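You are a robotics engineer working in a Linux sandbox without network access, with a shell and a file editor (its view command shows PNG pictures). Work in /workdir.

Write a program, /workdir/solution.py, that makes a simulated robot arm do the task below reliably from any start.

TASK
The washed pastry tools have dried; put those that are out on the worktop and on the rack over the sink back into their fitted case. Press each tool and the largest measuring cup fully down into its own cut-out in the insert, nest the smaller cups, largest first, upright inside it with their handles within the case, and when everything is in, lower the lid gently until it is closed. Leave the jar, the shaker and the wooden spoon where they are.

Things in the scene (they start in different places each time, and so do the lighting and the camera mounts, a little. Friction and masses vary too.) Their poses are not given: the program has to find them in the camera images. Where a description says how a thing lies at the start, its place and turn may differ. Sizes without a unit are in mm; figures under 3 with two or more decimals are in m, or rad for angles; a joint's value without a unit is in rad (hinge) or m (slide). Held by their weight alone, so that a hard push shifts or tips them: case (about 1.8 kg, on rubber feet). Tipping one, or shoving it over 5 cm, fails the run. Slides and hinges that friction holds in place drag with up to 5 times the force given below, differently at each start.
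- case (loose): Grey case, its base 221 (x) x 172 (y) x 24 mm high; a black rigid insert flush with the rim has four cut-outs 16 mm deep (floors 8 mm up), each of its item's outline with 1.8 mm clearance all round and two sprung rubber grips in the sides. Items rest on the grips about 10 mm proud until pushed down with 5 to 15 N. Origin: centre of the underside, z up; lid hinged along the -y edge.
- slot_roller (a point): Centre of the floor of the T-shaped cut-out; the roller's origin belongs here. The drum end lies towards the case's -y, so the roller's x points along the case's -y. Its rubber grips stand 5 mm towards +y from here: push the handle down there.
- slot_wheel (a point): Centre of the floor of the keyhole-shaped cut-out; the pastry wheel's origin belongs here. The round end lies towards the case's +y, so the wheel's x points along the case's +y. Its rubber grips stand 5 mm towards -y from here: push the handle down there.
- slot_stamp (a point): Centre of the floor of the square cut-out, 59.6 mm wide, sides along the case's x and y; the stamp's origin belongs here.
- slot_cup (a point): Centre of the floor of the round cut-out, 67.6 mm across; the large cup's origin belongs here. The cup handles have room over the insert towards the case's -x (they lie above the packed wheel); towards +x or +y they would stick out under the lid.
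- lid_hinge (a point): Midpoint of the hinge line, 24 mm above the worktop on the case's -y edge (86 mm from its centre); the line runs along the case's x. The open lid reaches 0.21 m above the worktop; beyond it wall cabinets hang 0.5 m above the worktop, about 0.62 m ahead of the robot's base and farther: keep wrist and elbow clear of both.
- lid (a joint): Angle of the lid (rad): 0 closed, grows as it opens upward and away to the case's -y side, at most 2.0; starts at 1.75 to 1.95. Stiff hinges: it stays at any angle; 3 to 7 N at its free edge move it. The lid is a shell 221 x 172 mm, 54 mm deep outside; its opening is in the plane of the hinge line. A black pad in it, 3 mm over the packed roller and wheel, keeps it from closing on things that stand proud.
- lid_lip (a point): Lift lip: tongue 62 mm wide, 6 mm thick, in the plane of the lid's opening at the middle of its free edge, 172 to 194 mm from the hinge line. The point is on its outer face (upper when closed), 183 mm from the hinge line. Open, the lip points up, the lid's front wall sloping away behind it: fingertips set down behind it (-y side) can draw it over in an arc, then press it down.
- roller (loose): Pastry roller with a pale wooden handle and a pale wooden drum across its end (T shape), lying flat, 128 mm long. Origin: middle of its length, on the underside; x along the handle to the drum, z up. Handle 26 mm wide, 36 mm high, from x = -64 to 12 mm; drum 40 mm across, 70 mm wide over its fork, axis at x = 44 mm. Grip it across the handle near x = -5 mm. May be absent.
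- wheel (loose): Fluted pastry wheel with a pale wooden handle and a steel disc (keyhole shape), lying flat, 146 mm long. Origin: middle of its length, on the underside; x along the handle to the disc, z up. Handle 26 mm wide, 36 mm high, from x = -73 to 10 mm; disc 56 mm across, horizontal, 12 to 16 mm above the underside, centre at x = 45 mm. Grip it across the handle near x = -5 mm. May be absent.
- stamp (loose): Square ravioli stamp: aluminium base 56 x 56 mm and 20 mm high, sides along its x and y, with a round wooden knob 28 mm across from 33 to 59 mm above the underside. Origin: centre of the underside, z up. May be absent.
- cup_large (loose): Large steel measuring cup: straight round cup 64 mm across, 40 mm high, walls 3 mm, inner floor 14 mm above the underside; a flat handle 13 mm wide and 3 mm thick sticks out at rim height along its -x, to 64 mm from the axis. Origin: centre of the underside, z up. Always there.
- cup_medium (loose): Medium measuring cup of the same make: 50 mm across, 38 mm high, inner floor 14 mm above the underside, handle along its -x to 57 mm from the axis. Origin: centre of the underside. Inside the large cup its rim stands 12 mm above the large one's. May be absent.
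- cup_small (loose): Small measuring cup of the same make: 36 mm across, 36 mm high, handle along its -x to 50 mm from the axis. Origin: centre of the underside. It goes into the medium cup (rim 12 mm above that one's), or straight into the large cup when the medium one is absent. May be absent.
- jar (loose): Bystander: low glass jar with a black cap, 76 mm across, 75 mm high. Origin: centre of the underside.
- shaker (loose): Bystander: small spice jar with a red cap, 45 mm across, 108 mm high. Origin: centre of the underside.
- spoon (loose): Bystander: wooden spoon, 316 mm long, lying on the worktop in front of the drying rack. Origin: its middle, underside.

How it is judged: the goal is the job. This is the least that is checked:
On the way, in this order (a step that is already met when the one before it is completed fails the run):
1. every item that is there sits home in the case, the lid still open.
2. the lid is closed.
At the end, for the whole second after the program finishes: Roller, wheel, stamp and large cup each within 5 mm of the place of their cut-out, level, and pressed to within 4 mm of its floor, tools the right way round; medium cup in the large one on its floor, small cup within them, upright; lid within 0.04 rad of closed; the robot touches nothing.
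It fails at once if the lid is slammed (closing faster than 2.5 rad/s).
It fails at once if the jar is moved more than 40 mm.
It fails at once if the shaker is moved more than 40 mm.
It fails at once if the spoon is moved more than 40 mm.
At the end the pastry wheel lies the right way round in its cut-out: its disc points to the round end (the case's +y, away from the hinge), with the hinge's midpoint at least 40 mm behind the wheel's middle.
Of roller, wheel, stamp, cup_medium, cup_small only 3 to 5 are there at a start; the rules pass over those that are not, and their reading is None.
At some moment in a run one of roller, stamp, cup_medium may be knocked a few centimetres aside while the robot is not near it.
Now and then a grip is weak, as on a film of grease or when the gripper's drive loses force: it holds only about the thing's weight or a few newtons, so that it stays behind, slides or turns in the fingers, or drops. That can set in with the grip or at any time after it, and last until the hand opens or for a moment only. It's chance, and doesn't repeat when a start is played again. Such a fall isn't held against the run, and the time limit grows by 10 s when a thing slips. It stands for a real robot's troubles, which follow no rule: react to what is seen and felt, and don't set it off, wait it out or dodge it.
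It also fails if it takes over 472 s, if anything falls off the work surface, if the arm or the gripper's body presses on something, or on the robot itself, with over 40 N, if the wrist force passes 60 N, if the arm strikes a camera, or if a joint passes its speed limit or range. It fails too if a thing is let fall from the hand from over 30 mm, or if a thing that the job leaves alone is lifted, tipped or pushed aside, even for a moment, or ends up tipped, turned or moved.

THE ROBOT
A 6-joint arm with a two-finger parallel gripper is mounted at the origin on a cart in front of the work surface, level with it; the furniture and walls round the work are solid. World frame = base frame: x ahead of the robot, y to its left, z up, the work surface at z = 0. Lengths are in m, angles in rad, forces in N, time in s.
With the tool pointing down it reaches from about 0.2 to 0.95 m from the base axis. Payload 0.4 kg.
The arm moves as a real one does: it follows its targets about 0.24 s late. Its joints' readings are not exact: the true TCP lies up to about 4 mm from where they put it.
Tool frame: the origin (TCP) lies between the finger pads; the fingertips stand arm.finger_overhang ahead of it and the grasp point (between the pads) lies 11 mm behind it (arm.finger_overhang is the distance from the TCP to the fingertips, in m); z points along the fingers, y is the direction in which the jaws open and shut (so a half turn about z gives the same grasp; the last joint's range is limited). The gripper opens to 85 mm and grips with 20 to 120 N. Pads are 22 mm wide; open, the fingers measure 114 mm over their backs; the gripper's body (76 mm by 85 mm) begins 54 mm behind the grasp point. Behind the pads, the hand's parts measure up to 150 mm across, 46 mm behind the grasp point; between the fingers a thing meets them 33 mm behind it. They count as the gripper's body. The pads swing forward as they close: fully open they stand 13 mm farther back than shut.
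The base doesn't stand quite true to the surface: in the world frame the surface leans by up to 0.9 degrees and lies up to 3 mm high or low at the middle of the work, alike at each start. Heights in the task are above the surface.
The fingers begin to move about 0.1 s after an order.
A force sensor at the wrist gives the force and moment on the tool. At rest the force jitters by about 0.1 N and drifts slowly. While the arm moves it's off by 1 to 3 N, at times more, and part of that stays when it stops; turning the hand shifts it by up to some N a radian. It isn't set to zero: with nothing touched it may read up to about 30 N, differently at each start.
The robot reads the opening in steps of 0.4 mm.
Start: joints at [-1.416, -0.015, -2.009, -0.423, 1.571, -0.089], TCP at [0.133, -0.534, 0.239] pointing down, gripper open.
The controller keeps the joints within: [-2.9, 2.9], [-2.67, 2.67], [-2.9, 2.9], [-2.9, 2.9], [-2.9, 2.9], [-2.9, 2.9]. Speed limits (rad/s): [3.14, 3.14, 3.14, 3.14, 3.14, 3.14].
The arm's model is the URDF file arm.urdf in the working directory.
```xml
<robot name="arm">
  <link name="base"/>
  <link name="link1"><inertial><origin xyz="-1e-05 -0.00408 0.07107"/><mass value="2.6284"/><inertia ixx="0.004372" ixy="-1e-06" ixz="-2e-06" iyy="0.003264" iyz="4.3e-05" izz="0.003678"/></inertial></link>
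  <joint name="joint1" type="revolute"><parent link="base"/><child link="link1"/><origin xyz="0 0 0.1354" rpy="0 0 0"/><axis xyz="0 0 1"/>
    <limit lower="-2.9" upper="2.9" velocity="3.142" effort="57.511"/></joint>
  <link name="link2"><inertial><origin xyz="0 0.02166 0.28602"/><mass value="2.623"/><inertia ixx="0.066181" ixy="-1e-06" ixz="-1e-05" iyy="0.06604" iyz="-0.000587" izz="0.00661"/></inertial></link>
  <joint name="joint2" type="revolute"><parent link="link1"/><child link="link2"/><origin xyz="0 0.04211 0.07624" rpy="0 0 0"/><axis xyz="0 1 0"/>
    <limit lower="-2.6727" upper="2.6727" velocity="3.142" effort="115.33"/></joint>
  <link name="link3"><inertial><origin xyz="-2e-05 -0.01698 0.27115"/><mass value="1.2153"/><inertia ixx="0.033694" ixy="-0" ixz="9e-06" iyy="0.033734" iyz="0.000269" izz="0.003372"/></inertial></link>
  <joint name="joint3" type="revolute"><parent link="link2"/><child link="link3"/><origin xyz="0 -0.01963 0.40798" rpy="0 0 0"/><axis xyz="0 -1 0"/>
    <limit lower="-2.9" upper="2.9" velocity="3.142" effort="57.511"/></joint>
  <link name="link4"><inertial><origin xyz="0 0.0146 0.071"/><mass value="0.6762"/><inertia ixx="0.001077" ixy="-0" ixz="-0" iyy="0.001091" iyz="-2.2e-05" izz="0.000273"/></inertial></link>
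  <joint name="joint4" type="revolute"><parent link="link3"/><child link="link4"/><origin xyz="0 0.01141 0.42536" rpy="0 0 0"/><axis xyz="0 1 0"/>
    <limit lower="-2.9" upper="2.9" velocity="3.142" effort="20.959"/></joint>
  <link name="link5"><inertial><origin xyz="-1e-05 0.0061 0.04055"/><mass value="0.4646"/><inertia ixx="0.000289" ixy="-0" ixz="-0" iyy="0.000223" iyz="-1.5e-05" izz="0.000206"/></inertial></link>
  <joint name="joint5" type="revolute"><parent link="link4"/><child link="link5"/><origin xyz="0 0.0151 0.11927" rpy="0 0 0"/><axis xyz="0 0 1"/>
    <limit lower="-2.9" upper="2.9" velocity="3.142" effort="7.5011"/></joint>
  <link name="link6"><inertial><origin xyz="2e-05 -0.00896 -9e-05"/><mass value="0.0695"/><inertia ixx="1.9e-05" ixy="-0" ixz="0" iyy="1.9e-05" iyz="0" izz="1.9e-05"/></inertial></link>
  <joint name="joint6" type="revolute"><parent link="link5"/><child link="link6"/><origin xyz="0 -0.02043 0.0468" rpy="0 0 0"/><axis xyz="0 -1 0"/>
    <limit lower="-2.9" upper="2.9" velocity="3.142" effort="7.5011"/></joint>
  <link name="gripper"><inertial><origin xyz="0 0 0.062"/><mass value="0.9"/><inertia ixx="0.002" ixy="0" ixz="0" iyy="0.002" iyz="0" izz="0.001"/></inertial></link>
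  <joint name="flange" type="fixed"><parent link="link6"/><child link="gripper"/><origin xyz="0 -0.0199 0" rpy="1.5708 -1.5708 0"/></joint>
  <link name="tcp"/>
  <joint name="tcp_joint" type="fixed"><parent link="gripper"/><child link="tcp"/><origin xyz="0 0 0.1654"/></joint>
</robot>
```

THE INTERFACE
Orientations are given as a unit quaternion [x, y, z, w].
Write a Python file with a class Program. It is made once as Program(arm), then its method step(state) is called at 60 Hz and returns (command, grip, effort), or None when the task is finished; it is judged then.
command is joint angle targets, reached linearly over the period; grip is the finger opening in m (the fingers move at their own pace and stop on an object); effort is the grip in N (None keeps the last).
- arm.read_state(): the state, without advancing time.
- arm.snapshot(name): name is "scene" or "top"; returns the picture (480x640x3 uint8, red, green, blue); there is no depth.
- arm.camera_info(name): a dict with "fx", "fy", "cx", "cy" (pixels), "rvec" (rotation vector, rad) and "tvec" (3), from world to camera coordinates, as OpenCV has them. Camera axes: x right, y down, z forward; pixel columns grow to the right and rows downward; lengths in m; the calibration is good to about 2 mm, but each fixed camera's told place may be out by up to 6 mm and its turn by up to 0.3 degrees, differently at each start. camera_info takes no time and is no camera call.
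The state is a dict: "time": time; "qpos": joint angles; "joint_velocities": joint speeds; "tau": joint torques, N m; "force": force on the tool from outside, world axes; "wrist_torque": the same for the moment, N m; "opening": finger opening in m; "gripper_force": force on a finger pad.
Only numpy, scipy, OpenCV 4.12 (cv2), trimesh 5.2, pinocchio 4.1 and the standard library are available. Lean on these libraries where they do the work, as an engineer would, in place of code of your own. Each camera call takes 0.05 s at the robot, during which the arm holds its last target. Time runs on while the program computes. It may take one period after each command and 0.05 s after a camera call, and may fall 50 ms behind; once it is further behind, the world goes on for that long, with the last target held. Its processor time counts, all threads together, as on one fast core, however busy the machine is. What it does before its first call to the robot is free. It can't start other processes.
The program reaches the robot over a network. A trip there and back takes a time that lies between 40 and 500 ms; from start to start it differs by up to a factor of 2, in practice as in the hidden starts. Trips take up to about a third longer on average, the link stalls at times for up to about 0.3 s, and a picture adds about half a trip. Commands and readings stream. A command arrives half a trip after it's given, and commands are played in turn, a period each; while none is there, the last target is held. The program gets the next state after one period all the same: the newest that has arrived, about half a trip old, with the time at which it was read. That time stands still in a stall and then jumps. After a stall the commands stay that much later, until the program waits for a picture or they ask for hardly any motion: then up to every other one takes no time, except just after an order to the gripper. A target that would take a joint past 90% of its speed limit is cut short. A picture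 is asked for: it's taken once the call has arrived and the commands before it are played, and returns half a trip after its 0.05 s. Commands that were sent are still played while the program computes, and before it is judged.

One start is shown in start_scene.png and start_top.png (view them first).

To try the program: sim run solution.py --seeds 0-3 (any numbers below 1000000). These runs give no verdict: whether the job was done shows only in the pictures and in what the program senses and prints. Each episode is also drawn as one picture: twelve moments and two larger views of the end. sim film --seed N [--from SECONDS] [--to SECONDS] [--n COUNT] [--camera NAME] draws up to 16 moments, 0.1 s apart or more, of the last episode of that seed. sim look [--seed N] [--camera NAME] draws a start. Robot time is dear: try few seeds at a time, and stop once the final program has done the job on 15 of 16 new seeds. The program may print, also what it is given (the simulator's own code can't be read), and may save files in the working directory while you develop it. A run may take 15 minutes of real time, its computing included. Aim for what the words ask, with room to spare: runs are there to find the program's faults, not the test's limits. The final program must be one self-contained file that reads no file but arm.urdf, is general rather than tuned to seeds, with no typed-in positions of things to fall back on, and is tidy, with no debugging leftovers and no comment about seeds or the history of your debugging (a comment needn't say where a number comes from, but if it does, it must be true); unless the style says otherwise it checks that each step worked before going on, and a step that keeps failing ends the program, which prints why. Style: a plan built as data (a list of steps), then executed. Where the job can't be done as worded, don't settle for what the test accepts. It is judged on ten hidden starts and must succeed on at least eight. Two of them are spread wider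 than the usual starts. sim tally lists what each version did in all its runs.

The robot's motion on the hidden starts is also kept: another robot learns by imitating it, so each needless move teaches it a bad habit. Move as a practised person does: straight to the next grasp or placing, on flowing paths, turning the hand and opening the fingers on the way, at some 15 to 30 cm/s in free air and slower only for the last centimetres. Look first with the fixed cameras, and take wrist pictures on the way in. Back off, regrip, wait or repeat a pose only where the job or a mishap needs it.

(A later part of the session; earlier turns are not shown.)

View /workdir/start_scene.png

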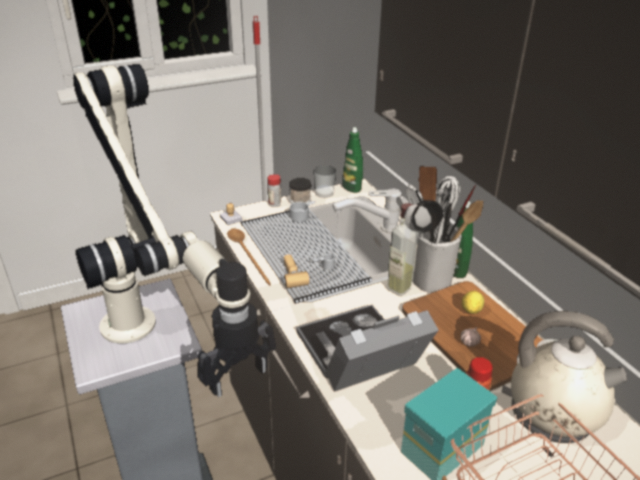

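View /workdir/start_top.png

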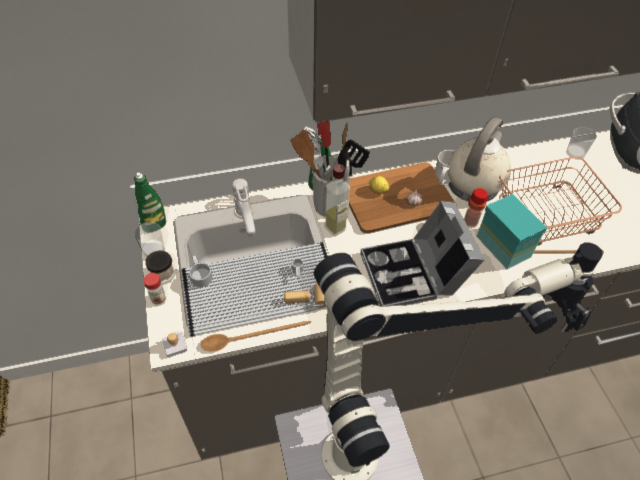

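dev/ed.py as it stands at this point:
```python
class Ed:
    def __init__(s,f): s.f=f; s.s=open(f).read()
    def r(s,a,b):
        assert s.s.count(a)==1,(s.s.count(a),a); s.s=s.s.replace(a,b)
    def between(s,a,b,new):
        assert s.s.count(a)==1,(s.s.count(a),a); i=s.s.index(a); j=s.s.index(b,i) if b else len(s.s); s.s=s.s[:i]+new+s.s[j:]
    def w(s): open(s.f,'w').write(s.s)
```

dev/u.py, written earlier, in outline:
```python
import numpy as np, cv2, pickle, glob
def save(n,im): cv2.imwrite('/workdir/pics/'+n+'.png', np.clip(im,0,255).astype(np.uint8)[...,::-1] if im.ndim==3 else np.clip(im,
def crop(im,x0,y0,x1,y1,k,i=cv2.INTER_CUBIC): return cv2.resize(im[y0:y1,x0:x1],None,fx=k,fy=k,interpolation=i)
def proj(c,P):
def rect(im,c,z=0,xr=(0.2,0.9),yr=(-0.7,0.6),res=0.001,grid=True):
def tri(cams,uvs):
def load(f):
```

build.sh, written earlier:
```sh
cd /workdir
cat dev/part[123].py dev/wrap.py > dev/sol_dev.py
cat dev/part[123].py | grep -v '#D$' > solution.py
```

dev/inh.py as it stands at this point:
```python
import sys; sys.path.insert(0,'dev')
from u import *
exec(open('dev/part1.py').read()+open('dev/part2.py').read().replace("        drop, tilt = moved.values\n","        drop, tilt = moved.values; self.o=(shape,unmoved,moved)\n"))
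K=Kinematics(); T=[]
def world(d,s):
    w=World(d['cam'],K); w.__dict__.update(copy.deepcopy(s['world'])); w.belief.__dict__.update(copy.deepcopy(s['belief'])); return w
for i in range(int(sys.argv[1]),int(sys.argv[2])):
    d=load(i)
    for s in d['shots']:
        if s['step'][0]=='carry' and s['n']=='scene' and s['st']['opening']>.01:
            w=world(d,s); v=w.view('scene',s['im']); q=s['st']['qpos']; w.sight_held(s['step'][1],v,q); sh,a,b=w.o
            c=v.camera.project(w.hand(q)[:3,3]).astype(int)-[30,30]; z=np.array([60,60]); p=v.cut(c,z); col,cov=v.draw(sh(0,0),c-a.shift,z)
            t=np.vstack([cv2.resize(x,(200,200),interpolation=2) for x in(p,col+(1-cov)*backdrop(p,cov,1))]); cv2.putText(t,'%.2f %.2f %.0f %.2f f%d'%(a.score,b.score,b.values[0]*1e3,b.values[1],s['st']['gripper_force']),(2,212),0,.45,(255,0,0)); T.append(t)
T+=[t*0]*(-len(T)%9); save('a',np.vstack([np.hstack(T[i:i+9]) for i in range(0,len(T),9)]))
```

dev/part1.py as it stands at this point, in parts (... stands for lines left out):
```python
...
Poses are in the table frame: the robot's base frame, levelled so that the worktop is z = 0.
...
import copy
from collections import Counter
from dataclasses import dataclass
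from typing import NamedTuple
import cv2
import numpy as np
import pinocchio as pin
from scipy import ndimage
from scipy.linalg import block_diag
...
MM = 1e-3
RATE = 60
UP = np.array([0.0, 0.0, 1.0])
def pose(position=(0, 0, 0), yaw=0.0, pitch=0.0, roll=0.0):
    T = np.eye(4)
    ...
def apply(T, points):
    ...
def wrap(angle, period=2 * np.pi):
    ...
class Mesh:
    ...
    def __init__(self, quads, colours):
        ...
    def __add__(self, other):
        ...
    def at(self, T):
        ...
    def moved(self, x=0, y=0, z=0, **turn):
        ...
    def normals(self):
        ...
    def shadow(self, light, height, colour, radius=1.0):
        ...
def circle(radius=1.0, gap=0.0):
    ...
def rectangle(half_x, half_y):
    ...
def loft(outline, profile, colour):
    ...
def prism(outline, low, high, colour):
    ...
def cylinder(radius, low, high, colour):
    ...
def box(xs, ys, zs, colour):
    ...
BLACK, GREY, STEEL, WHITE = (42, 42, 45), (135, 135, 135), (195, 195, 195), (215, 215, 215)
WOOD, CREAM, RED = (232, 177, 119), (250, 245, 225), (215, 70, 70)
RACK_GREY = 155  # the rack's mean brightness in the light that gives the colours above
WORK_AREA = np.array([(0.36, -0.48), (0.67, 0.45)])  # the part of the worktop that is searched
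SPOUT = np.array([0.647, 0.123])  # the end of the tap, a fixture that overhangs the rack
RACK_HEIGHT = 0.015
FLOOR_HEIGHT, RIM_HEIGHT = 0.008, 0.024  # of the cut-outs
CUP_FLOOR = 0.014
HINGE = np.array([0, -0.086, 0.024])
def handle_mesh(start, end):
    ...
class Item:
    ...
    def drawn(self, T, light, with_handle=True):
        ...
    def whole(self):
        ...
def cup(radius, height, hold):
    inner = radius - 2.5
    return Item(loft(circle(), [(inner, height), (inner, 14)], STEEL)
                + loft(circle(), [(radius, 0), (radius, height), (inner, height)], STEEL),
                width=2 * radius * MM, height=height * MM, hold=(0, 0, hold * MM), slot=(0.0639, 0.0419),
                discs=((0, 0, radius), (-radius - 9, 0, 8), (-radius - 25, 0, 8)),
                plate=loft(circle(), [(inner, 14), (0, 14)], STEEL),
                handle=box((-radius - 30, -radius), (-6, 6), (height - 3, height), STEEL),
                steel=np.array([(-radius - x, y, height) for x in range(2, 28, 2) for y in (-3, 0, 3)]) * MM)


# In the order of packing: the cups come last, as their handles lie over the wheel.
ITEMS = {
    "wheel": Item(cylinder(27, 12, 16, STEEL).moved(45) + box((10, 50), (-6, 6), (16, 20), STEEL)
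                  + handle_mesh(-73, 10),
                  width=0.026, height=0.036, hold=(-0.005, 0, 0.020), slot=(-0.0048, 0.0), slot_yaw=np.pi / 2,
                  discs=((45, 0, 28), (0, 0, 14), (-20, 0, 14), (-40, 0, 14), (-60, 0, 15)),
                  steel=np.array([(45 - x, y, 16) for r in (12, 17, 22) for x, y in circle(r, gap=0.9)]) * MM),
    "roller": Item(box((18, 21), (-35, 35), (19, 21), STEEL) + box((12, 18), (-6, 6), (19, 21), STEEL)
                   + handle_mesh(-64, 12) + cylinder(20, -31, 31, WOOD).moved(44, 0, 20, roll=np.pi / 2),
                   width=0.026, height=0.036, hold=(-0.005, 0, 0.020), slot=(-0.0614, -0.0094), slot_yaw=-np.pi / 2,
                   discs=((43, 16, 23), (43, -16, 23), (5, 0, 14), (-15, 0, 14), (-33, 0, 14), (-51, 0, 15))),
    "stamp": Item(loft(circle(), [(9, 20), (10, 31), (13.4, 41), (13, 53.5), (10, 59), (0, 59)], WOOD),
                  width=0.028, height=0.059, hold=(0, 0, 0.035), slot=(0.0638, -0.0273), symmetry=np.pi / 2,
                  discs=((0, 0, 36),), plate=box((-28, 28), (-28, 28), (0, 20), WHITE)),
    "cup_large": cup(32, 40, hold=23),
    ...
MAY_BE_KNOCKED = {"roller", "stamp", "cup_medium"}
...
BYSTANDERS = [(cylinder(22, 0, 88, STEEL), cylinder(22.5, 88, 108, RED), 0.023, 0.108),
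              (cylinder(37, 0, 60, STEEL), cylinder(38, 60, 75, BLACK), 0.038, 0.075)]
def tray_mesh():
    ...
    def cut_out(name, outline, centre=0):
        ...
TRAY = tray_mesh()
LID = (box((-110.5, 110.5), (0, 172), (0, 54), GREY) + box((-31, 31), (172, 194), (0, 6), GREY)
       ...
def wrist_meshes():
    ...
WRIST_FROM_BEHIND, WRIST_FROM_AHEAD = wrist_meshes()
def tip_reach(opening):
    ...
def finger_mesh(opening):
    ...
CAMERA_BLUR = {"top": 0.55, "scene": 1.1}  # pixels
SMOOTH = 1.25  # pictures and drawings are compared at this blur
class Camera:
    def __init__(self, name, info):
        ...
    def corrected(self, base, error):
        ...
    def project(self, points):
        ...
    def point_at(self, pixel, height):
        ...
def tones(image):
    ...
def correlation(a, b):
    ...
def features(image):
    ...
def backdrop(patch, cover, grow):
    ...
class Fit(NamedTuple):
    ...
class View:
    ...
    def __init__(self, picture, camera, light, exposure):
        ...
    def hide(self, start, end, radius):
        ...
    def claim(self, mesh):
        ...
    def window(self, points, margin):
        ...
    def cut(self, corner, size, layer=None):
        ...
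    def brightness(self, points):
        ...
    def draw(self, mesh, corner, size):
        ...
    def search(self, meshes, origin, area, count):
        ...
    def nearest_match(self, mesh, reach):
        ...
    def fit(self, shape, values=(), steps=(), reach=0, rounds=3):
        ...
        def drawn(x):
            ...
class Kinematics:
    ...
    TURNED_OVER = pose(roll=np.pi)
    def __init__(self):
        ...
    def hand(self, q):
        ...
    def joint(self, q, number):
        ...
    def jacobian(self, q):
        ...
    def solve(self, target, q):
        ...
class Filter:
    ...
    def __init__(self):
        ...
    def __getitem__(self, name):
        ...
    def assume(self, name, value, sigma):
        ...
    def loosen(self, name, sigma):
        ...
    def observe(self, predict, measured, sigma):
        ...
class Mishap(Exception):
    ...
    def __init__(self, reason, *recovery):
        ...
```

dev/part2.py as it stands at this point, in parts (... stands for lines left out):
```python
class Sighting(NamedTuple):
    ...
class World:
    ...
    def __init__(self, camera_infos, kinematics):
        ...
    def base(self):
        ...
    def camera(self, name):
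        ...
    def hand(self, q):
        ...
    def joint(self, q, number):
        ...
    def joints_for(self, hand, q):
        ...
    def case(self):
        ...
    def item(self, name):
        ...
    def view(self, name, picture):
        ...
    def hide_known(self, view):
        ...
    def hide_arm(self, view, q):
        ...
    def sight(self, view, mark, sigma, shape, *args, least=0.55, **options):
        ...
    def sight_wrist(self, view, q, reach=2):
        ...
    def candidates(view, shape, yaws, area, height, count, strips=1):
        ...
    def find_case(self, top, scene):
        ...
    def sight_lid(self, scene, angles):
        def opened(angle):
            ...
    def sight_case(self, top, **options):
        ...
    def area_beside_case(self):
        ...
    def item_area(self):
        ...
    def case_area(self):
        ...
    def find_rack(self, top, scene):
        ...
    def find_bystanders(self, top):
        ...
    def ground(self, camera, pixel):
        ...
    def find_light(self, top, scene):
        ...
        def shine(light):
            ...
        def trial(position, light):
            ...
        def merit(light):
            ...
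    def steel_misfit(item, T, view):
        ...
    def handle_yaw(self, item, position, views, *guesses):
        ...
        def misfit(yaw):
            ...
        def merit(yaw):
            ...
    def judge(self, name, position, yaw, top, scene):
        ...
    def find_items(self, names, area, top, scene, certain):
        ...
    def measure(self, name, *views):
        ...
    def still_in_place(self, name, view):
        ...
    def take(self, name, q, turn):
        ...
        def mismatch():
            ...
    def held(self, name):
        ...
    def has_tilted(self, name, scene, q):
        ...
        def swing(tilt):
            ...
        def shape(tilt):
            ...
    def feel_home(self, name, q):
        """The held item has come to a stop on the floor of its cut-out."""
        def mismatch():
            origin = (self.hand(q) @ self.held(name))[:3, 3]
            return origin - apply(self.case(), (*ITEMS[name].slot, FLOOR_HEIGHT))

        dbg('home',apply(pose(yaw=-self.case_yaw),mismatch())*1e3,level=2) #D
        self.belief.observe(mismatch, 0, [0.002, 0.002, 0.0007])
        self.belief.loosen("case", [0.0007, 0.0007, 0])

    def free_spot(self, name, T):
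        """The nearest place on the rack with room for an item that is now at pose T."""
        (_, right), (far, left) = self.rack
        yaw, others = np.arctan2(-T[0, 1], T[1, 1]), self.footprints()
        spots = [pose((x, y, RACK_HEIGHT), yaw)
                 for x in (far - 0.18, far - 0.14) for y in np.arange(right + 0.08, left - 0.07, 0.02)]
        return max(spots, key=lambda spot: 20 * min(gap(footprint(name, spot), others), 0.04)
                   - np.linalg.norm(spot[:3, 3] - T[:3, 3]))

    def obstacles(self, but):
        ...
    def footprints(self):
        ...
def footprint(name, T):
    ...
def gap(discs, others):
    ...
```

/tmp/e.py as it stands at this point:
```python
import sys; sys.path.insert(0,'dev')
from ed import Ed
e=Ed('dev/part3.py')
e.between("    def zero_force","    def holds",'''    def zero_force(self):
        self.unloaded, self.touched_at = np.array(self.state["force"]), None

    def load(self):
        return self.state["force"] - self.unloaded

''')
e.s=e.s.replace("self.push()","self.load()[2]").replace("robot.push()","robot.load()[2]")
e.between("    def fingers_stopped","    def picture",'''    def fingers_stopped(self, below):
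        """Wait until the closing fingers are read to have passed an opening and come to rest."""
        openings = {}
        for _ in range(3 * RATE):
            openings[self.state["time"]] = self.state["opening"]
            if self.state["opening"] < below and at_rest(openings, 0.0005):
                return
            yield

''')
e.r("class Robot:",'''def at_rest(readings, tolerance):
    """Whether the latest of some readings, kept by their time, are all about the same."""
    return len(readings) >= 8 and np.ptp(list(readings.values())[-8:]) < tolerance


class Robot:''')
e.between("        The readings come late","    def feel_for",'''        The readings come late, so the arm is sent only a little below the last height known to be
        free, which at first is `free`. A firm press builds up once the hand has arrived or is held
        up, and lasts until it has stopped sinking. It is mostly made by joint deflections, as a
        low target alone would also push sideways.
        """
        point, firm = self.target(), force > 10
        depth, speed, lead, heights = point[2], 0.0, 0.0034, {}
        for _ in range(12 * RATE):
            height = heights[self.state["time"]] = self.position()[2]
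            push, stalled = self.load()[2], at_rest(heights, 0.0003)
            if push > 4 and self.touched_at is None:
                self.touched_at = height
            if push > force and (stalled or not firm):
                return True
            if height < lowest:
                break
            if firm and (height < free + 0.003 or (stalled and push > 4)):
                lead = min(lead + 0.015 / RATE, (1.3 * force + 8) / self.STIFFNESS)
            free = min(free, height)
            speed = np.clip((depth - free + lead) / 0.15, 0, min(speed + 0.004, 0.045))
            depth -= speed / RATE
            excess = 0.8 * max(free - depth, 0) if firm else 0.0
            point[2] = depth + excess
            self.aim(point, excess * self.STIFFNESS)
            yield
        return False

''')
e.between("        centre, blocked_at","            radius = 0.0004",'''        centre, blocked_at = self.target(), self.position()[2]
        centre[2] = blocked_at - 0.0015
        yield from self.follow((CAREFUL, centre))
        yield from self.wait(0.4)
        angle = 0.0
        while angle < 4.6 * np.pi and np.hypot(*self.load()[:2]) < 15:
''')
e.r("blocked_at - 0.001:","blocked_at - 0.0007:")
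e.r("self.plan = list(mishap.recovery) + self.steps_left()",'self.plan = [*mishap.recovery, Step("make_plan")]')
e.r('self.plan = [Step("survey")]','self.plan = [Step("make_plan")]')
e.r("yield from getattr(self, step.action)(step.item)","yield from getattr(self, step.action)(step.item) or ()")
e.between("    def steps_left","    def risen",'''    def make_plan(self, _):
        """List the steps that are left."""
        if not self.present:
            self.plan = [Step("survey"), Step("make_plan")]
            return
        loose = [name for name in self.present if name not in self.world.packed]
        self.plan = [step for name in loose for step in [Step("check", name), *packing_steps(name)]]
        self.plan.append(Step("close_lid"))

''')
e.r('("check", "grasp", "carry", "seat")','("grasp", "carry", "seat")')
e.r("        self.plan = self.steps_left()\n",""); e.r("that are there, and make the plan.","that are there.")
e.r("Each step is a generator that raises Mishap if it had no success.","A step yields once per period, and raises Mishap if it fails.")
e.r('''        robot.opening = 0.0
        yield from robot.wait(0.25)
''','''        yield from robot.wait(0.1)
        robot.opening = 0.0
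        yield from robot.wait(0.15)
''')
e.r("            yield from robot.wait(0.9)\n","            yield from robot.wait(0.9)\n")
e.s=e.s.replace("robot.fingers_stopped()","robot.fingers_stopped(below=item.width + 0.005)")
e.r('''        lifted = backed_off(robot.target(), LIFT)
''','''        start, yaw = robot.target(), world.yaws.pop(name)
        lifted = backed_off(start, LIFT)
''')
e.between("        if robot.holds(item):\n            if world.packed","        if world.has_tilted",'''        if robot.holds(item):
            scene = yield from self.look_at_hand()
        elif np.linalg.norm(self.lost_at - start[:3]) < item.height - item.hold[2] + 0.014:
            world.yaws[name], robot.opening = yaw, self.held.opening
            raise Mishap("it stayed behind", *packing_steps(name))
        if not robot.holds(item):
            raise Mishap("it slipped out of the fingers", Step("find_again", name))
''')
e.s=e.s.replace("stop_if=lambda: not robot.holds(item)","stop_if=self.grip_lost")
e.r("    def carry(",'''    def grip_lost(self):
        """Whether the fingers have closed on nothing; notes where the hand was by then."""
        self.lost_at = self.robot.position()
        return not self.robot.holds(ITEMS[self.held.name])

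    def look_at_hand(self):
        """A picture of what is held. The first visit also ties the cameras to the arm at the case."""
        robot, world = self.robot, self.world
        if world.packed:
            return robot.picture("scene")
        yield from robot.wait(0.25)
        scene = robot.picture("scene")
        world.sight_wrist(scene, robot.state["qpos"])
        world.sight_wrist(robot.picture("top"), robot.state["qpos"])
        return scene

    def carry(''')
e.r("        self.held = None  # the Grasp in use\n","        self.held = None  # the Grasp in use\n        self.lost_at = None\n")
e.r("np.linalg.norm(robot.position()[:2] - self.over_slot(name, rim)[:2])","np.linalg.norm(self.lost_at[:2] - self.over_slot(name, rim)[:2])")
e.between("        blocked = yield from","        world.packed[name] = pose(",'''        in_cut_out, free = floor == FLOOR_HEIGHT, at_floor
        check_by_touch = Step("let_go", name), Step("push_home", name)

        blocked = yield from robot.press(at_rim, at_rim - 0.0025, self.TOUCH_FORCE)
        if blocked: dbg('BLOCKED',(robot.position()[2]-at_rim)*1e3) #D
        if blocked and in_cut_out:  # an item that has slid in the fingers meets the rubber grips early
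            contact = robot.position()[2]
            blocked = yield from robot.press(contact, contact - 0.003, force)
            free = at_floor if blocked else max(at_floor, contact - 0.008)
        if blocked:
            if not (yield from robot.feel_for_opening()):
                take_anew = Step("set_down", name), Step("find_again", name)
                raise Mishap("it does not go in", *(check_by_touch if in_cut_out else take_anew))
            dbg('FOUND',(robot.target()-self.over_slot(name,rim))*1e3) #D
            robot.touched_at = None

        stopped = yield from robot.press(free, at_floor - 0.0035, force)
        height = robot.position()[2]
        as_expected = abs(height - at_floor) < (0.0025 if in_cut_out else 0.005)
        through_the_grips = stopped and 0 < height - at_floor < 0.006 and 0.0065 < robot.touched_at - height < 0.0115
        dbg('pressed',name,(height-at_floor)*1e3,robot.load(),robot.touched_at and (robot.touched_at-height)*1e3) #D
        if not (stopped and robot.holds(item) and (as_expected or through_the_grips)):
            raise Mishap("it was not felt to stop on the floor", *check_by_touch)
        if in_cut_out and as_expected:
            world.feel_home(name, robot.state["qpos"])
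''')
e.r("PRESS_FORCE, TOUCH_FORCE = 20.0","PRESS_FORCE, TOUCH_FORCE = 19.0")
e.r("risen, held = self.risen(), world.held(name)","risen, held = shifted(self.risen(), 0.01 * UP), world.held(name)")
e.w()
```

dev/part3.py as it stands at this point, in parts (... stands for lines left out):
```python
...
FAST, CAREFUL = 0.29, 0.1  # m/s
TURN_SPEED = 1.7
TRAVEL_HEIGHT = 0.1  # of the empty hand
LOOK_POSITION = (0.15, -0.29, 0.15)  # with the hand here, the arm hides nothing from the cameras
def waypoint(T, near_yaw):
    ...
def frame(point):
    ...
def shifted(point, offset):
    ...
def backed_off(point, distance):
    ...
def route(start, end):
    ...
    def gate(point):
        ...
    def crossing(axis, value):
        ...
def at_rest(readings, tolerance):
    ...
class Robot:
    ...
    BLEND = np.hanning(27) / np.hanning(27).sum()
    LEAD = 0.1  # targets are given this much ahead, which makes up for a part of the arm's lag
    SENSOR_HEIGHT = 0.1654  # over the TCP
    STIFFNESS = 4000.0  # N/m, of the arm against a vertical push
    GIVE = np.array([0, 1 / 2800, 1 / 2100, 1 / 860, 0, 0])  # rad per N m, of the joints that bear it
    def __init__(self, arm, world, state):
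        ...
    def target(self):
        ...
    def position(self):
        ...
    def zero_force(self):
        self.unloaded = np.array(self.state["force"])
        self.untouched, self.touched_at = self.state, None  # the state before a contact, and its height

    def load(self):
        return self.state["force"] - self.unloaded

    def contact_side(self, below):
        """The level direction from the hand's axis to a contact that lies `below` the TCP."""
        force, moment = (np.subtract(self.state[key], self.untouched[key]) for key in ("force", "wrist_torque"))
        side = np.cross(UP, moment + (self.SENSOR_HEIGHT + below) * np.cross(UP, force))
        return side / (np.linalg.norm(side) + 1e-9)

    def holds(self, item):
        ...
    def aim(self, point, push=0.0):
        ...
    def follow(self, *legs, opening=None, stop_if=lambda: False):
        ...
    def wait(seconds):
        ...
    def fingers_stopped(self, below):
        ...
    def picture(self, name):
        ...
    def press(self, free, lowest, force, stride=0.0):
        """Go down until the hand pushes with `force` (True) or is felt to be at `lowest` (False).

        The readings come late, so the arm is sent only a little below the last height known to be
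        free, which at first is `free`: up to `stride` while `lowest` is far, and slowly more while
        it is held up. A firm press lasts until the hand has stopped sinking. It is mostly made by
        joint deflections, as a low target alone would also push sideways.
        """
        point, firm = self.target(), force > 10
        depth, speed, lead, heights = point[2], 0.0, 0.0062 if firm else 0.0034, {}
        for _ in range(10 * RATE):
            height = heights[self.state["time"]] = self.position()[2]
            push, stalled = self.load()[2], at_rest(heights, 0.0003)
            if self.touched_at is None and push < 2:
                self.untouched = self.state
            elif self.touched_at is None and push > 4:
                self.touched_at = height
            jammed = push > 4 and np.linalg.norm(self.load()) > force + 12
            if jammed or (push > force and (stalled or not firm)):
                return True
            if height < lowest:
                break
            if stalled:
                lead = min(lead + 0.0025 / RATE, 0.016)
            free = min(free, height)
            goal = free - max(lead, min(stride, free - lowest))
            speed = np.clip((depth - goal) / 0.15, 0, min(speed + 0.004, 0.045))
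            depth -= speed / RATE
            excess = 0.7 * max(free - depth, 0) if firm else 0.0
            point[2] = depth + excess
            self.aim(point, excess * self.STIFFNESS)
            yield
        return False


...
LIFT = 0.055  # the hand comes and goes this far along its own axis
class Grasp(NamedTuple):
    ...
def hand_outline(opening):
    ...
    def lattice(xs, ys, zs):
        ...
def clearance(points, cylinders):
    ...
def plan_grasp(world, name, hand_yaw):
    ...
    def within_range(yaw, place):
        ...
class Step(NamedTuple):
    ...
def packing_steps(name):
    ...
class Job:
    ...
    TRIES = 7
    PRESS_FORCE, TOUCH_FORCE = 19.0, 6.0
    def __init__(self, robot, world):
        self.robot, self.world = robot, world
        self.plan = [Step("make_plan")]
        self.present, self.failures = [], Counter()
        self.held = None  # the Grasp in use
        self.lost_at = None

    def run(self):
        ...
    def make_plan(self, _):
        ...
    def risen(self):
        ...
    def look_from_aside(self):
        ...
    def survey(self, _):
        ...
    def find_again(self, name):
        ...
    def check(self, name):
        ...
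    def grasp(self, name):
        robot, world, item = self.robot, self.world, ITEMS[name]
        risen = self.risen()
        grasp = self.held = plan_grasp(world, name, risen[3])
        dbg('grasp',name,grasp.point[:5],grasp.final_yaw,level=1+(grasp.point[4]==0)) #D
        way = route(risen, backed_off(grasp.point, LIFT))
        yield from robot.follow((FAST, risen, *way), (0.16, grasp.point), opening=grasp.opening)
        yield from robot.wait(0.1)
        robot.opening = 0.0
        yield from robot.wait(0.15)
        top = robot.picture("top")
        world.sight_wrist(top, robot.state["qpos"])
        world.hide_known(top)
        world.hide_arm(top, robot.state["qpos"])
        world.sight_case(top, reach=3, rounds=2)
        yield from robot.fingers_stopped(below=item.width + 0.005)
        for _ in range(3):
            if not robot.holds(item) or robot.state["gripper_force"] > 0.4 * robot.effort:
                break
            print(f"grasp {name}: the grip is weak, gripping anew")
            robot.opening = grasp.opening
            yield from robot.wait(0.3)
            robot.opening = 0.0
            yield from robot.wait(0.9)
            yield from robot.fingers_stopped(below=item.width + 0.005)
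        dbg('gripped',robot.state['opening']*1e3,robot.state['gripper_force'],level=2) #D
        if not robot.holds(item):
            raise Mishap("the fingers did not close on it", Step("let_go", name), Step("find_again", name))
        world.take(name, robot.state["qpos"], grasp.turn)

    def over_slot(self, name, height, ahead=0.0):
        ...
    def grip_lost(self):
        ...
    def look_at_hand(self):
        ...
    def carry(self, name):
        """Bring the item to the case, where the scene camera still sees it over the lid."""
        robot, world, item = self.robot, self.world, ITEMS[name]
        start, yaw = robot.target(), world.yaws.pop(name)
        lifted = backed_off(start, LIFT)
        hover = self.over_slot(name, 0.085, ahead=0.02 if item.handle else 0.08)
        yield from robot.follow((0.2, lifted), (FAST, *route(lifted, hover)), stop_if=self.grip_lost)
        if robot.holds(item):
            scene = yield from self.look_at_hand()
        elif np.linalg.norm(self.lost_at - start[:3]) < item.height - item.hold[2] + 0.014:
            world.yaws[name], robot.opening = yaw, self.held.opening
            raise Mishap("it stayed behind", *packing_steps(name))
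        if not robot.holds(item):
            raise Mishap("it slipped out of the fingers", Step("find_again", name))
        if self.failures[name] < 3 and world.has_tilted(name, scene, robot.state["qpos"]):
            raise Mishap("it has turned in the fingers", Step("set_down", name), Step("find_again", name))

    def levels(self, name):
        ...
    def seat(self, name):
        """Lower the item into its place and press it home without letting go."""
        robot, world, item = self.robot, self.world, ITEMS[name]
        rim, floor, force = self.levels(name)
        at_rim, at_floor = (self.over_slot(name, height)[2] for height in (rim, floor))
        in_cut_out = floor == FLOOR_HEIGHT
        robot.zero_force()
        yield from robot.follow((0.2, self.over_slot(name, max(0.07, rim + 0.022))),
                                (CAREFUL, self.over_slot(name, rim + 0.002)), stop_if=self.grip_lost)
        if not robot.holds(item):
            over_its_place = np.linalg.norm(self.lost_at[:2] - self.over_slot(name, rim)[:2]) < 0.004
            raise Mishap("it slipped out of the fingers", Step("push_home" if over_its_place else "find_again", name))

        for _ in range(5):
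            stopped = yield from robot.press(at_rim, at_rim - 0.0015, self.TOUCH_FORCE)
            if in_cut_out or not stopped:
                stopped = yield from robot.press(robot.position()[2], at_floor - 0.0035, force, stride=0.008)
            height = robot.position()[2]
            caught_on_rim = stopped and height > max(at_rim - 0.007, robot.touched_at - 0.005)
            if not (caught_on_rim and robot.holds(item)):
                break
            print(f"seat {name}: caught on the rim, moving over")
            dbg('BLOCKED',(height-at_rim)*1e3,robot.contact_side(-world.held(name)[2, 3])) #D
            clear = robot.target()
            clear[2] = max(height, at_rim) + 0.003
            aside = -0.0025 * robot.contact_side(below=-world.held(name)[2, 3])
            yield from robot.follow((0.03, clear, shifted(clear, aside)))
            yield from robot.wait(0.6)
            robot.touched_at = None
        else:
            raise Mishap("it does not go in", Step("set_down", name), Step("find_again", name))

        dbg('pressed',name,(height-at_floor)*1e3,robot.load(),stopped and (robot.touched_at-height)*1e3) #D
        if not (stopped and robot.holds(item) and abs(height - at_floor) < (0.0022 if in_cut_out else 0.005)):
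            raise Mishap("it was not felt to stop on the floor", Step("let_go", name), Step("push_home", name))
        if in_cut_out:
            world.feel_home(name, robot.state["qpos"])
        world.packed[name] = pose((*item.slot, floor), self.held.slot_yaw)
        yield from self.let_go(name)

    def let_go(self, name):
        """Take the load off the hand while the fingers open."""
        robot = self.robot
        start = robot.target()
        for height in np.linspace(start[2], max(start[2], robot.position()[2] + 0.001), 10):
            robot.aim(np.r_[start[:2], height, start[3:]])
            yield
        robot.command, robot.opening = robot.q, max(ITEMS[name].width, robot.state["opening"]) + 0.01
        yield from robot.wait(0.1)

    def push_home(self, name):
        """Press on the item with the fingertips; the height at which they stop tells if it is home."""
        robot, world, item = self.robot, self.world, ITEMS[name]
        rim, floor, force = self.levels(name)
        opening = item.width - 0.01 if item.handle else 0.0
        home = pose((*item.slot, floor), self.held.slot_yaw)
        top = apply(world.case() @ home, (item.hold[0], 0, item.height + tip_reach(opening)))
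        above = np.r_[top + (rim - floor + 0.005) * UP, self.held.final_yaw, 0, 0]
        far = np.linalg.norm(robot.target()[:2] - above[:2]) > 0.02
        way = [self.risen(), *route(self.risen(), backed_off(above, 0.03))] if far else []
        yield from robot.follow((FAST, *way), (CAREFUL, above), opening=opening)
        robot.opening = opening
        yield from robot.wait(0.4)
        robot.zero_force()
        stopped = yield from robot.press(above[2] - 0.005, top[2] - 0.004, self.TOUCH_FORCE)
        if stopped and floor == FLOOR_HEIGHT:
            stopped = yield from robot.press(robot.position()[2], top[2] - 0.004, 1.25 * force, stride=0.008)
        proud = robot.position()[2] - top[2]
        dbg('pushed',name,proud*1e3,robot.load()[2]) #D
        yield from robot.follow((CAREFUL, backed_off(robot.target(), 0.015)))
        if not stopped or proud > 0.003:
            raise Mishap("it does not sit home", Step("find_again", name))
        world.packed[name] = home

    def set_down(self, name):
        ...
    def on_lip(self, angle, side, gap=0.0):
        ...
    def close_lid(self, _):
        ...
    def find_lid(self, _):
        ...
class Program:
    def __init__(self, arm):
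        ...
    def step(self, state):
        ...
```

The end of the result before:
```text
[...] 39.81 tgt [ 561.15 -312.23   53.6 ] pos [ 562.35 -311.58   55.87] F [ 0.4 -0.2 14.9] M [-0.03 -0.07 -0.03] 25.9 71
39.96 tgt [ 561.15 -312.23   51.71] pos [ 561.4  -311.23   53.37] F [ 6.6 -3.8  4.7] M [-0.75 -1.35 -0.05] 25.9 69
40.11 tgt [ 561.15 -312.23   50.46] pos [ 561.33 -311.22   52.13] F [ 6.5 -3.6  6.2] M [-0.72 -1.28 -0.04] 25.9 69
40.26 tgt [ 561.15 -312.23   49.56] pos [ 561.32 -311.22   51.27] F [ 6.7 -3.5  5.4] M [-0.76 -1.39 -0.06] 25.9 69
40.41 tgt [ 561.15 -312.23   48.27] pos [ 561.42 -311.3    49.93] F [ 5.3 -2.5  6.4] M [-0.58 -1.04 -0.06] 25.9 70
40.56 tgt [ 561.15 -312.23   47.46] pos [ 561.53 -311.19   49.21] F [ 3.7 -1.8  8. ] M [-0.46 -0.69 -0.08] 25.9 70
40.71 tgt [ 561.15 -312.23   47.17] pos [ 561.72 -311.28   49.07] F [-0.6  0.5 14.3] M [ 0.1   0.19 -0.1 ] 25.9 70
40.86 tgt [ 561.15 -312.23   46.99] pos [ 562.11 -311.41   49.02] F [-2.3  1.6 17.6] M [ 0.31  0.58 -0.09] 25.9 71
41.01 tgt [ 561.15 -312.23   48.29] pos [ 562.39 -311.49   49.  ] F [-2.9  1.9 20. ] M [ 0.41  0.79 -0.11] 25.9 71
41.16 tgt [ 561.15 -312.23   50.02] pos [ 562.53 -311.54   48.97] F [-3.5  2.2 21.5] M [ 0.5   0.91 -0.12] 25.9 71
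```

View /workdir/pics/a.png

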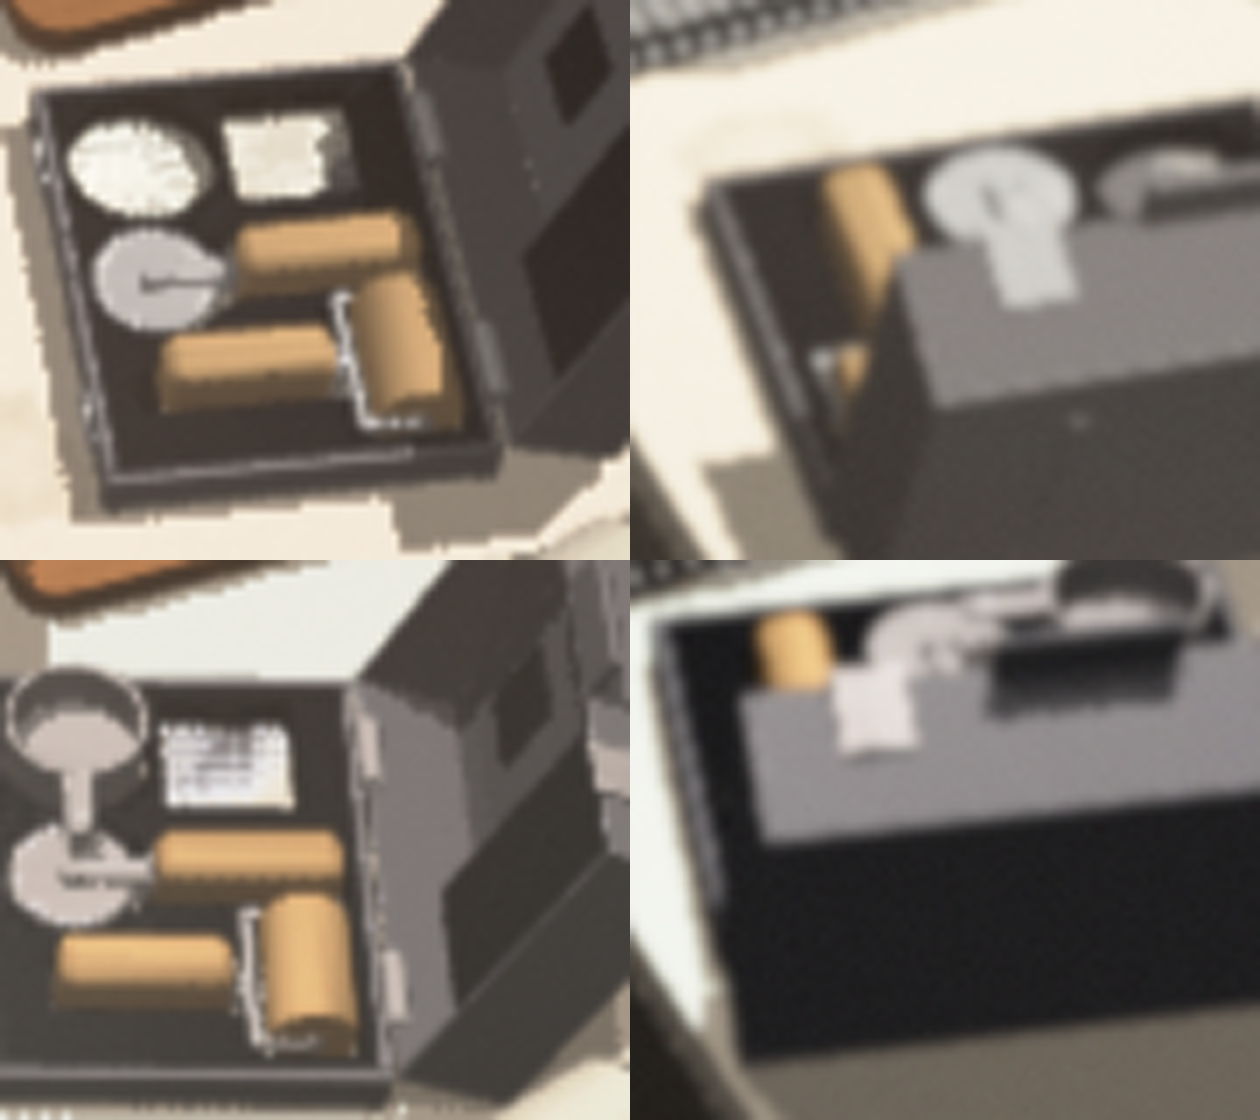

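```bash
cd /workdir && python3 - <<'E'
import sys; sys.path.insert(0,'dev')
from ed import Ed
e=Ed('dev/part1.py')
s=e.s; a,b,c,d=[s.index(x) for x in ('    "wheel": Item','    "roller": Item','    "stamp": Item','    "cup_large": cup')]
e.s=s[:a]+s[c:d]+s[b:c]+s[a:b]+s[d:]
e.r("# In the order of packing: the cups come last, as their handles lie over the wheel.","# In the order of packing: first the tools that a knock could send over an edge, last the cups, as\n# their handles lie over the wheel.")
e.w()
e=Ed('dev/part2.py')
e.r("[0.002, 0.002, 0.0007])","[0.005, 0.005, 0.0007])")
e.r('''    def free_spot(self''','''    def feel_stuck(self, name, T):
        """The item has been felt to stand proud in its place, at pose T in the case frame."""
        self.belief.assume(name, (self.case() @ T)[:3, 3], [0.002, 0.002, 0.001])
        self.yaws[name] = self.case_yaw + np.arctan2(T[1, 0], T[0, 0])

    def free_spot(self''')
e.w()
e=Ed('dev/part3.py')
e.between("    def contact_side","    def holds",'''    def contact_offset(self, below):
        """The level offset from the TCP of a contact that lies `below` it."""
        force, moment = (np.subtract(self.state[key], self.untouched[key]) for key in ("force", "wrist_torque"))
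        return np.cross(UP, moment + (self.SENSOR_HEIGHT + below) * np.cross(UP, force)) / max(force[2], 1)

''')
e.r("0.0062 if firm else 0.0034","0.0062 if firm else 0.004")
e.r("min(stride, free - lowest))","min(stride, free - lowest - 0.002))")
e.between("        for _ in range(5):\n            stopped","            yield from robot.wait(0.6)",'''        for _ in range(5):
            stopped = yield from robot.press(at_rim, at_rim - 0.004, self.TOUCH_FORCE)
            if in_cut_out or not stopped:
                stopped = yield from robot.press(robot.position()[2], at_floor - 0.0055, force, stride=0.008)
            height, contact = robot.position()[2], robot.contact_offset(below=-world.held(name)[2, 3])
            home = height - at_floor < (0.0022 if in_cut_out else 0.005)
            if home or not stopped or not robot.holds(item):
                break
            if in_cut_out:  # an item that has only slid in the fingers sinks through the grips, evenly
                caught = robot.touched_at - height < 0.0055 or np.linalg.norm(contact) > 0.035
            else:
                caught = height > at_rim - 0.008
            if not caught:
                break
            print(f"seat {name}: caught on the rim, moving over")
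            dbg('BLOCKED',(height-at_rim)*1e3,contact*1e3) #D
            clear = robot.target()
            clear[2] = max(height, at_rim) + 0.003
            yield from robot.follow((0.04, clear, shifted(clear, -0.0025 * contact / np.linalg.norm(contact))))
''')
e.r("robot.holds(item) and abs(height - at_floor) < (0.0022 if in_cut_out else 0.005)):","home and robot.holds(item)):")
e.r("stopped and (robot.touched_at-height)*1e3)","stopped and (robot.touched_at-height)*1e3,(contact*1e3).round())")
e.between("        if not stopped or proud > 0.003","        world.packed[name] = home",'''        if not stopped or proud > rim - floor - 0.003:
            raise Mishap("it is not in its place", Step("find_again", name))
        if proud > 0.003:
            world.feel_stuck(name, pose(proud * UP) @ home)
            actions = ("grasp", "seat") if self.failures[name] < 3 else ("grasp", "set_down", "find_again")
            raise Mishap("it is stuck halfway", *(Step(action, name) for action in actions))
''')
e.r('''        world.take(name, robot.state["qpos"], grasp.turn)
''','''        world.take(name, robot.state["qpos"], grasp.turn)
        self.taken_yaw = world.yaws.pop(name)
''')
e.r("start, yaw = robot.target(), world.yaws.pop(name)","start = robot.target()")
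e.r("= yaw, self.held.opening","= self.taken_yaw, self.held.opening")
e.r("        self.lost_at = None\n","        self.taken_yaw = self.lost_at = None\n")
e.r("TRIES = 7","TRIES = 8")
e.w()
E
sh dev/build.sh; cat > dev/t205.py <<'E'
import sys; sys.path.insert(0,'dev')
from u import *
exec(open('dev/part1.py').read()+open('dev/part2.py').read())
d=load(glob.glob('data/r_*43964.pkl')[0]); S=d['shots']
w=World(d['cam'],Kinematics()); V=[w.view(s['n'],s['im']) for s in S[:2]]
for v in V: w.sight_wrist(v,S[1]['st']['qpos'],9)
w.find_case(*V); w.find_rack(*V); top=V[0]; print(w.exposure)
o=[]
for n,px,yaw in (('cup_large',(393,108),1.55),('cup_medium',(273,95),2.7),('cup_small',(455,80),1.9)):
    p=top.camera.point_at(np.array(px)/2.5+(125,225),.015); R=[]
    for lx in (-1.5,-1.2,-.9,-.6):
      for ly in (-.6,-.3,0,.3):
        w.light=V[0].light=V[1].light=np.array([lx,ly,1]); s=w.judge(n,p,yaw,*V); s=w.judge(n,s.position,s.yaw,*V); R.append((s.score,lx,ly,s))
    R.sort(key=lambda r:-r[0]); print(n,[np.round(r[:3],2) for r in R[:5]]); _,lx,ly,s=R[0]; w.light=V[0].light=V[1].light=np.array([lx,ly,1]); row=[]
    for v in V:
        m=ITEMS[n].drawn(pose(s.position,s.yaw),w.light); c=v.camera.project(s.position+(0,0,.02)).astype(int)-22; sz=np.array([44,44])
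        print(s.position,v.fit(lambda:m,reach=2).score)
        col,cov=v.draw(m,c,sz); pa=v.cut(c,sz); row+=[pa,col+(1-cov)*backdrop(pa,cov,1)]
    o.append(np.hstack(row))
save('a',cv2.resize((np.vstack(o)-50)*1.8,None,fx=7,fy=7,interpolation=2))
E
python3 dev/t205.py
```

View /workdir/pics/a.png

```text
{'top': 0.7115377610729586, 'scene': 0.8360064106602823}
cup_large [array([ 0.7, -0.6, -0.3]), array([ 0.67, -0.6 ,  0.  ]), array([ 0.65, -0.6 , -0.6 ]), array([ 0.65, -1.2 ,  0.  ]), array([ 0.63, -1.2 , -0.3 ])]
[0.57 0.06 0.01] 0.7630160450935364
[0.57 0.06 0.01] 0.5853594541549683
cup_medium [array([ 0.78, -1.2 ,  0.3 ]), array([ 0.76, -0.9 ,  0.3 ]), array([ 0.7, -1.5,  0.3]), array([ 0.69, -1.2 ,  0.  ]), array([ 0.69, -0.9 ,  0.  ])]
[0.61 0.2  0.01] 0.7832699716091156
[0.61 0.2  0.01] 0.7851941585540771
cup_small [array([ 0.77, -1.2 ,  0.  ]), array([ 0.76, -1.2 ,  0.3 ]), array([ 0.74, -1.2 , -0.3 ]), array([ 0.73, -1.5 ,  0.  ]), array([ 0.72, -1.5 ,  0.3 ])]
[ 0.58 -0.03  0.01] 0.7486208081245422
[ 0.58 -0.03  0.01] 0.8000854551792145
```

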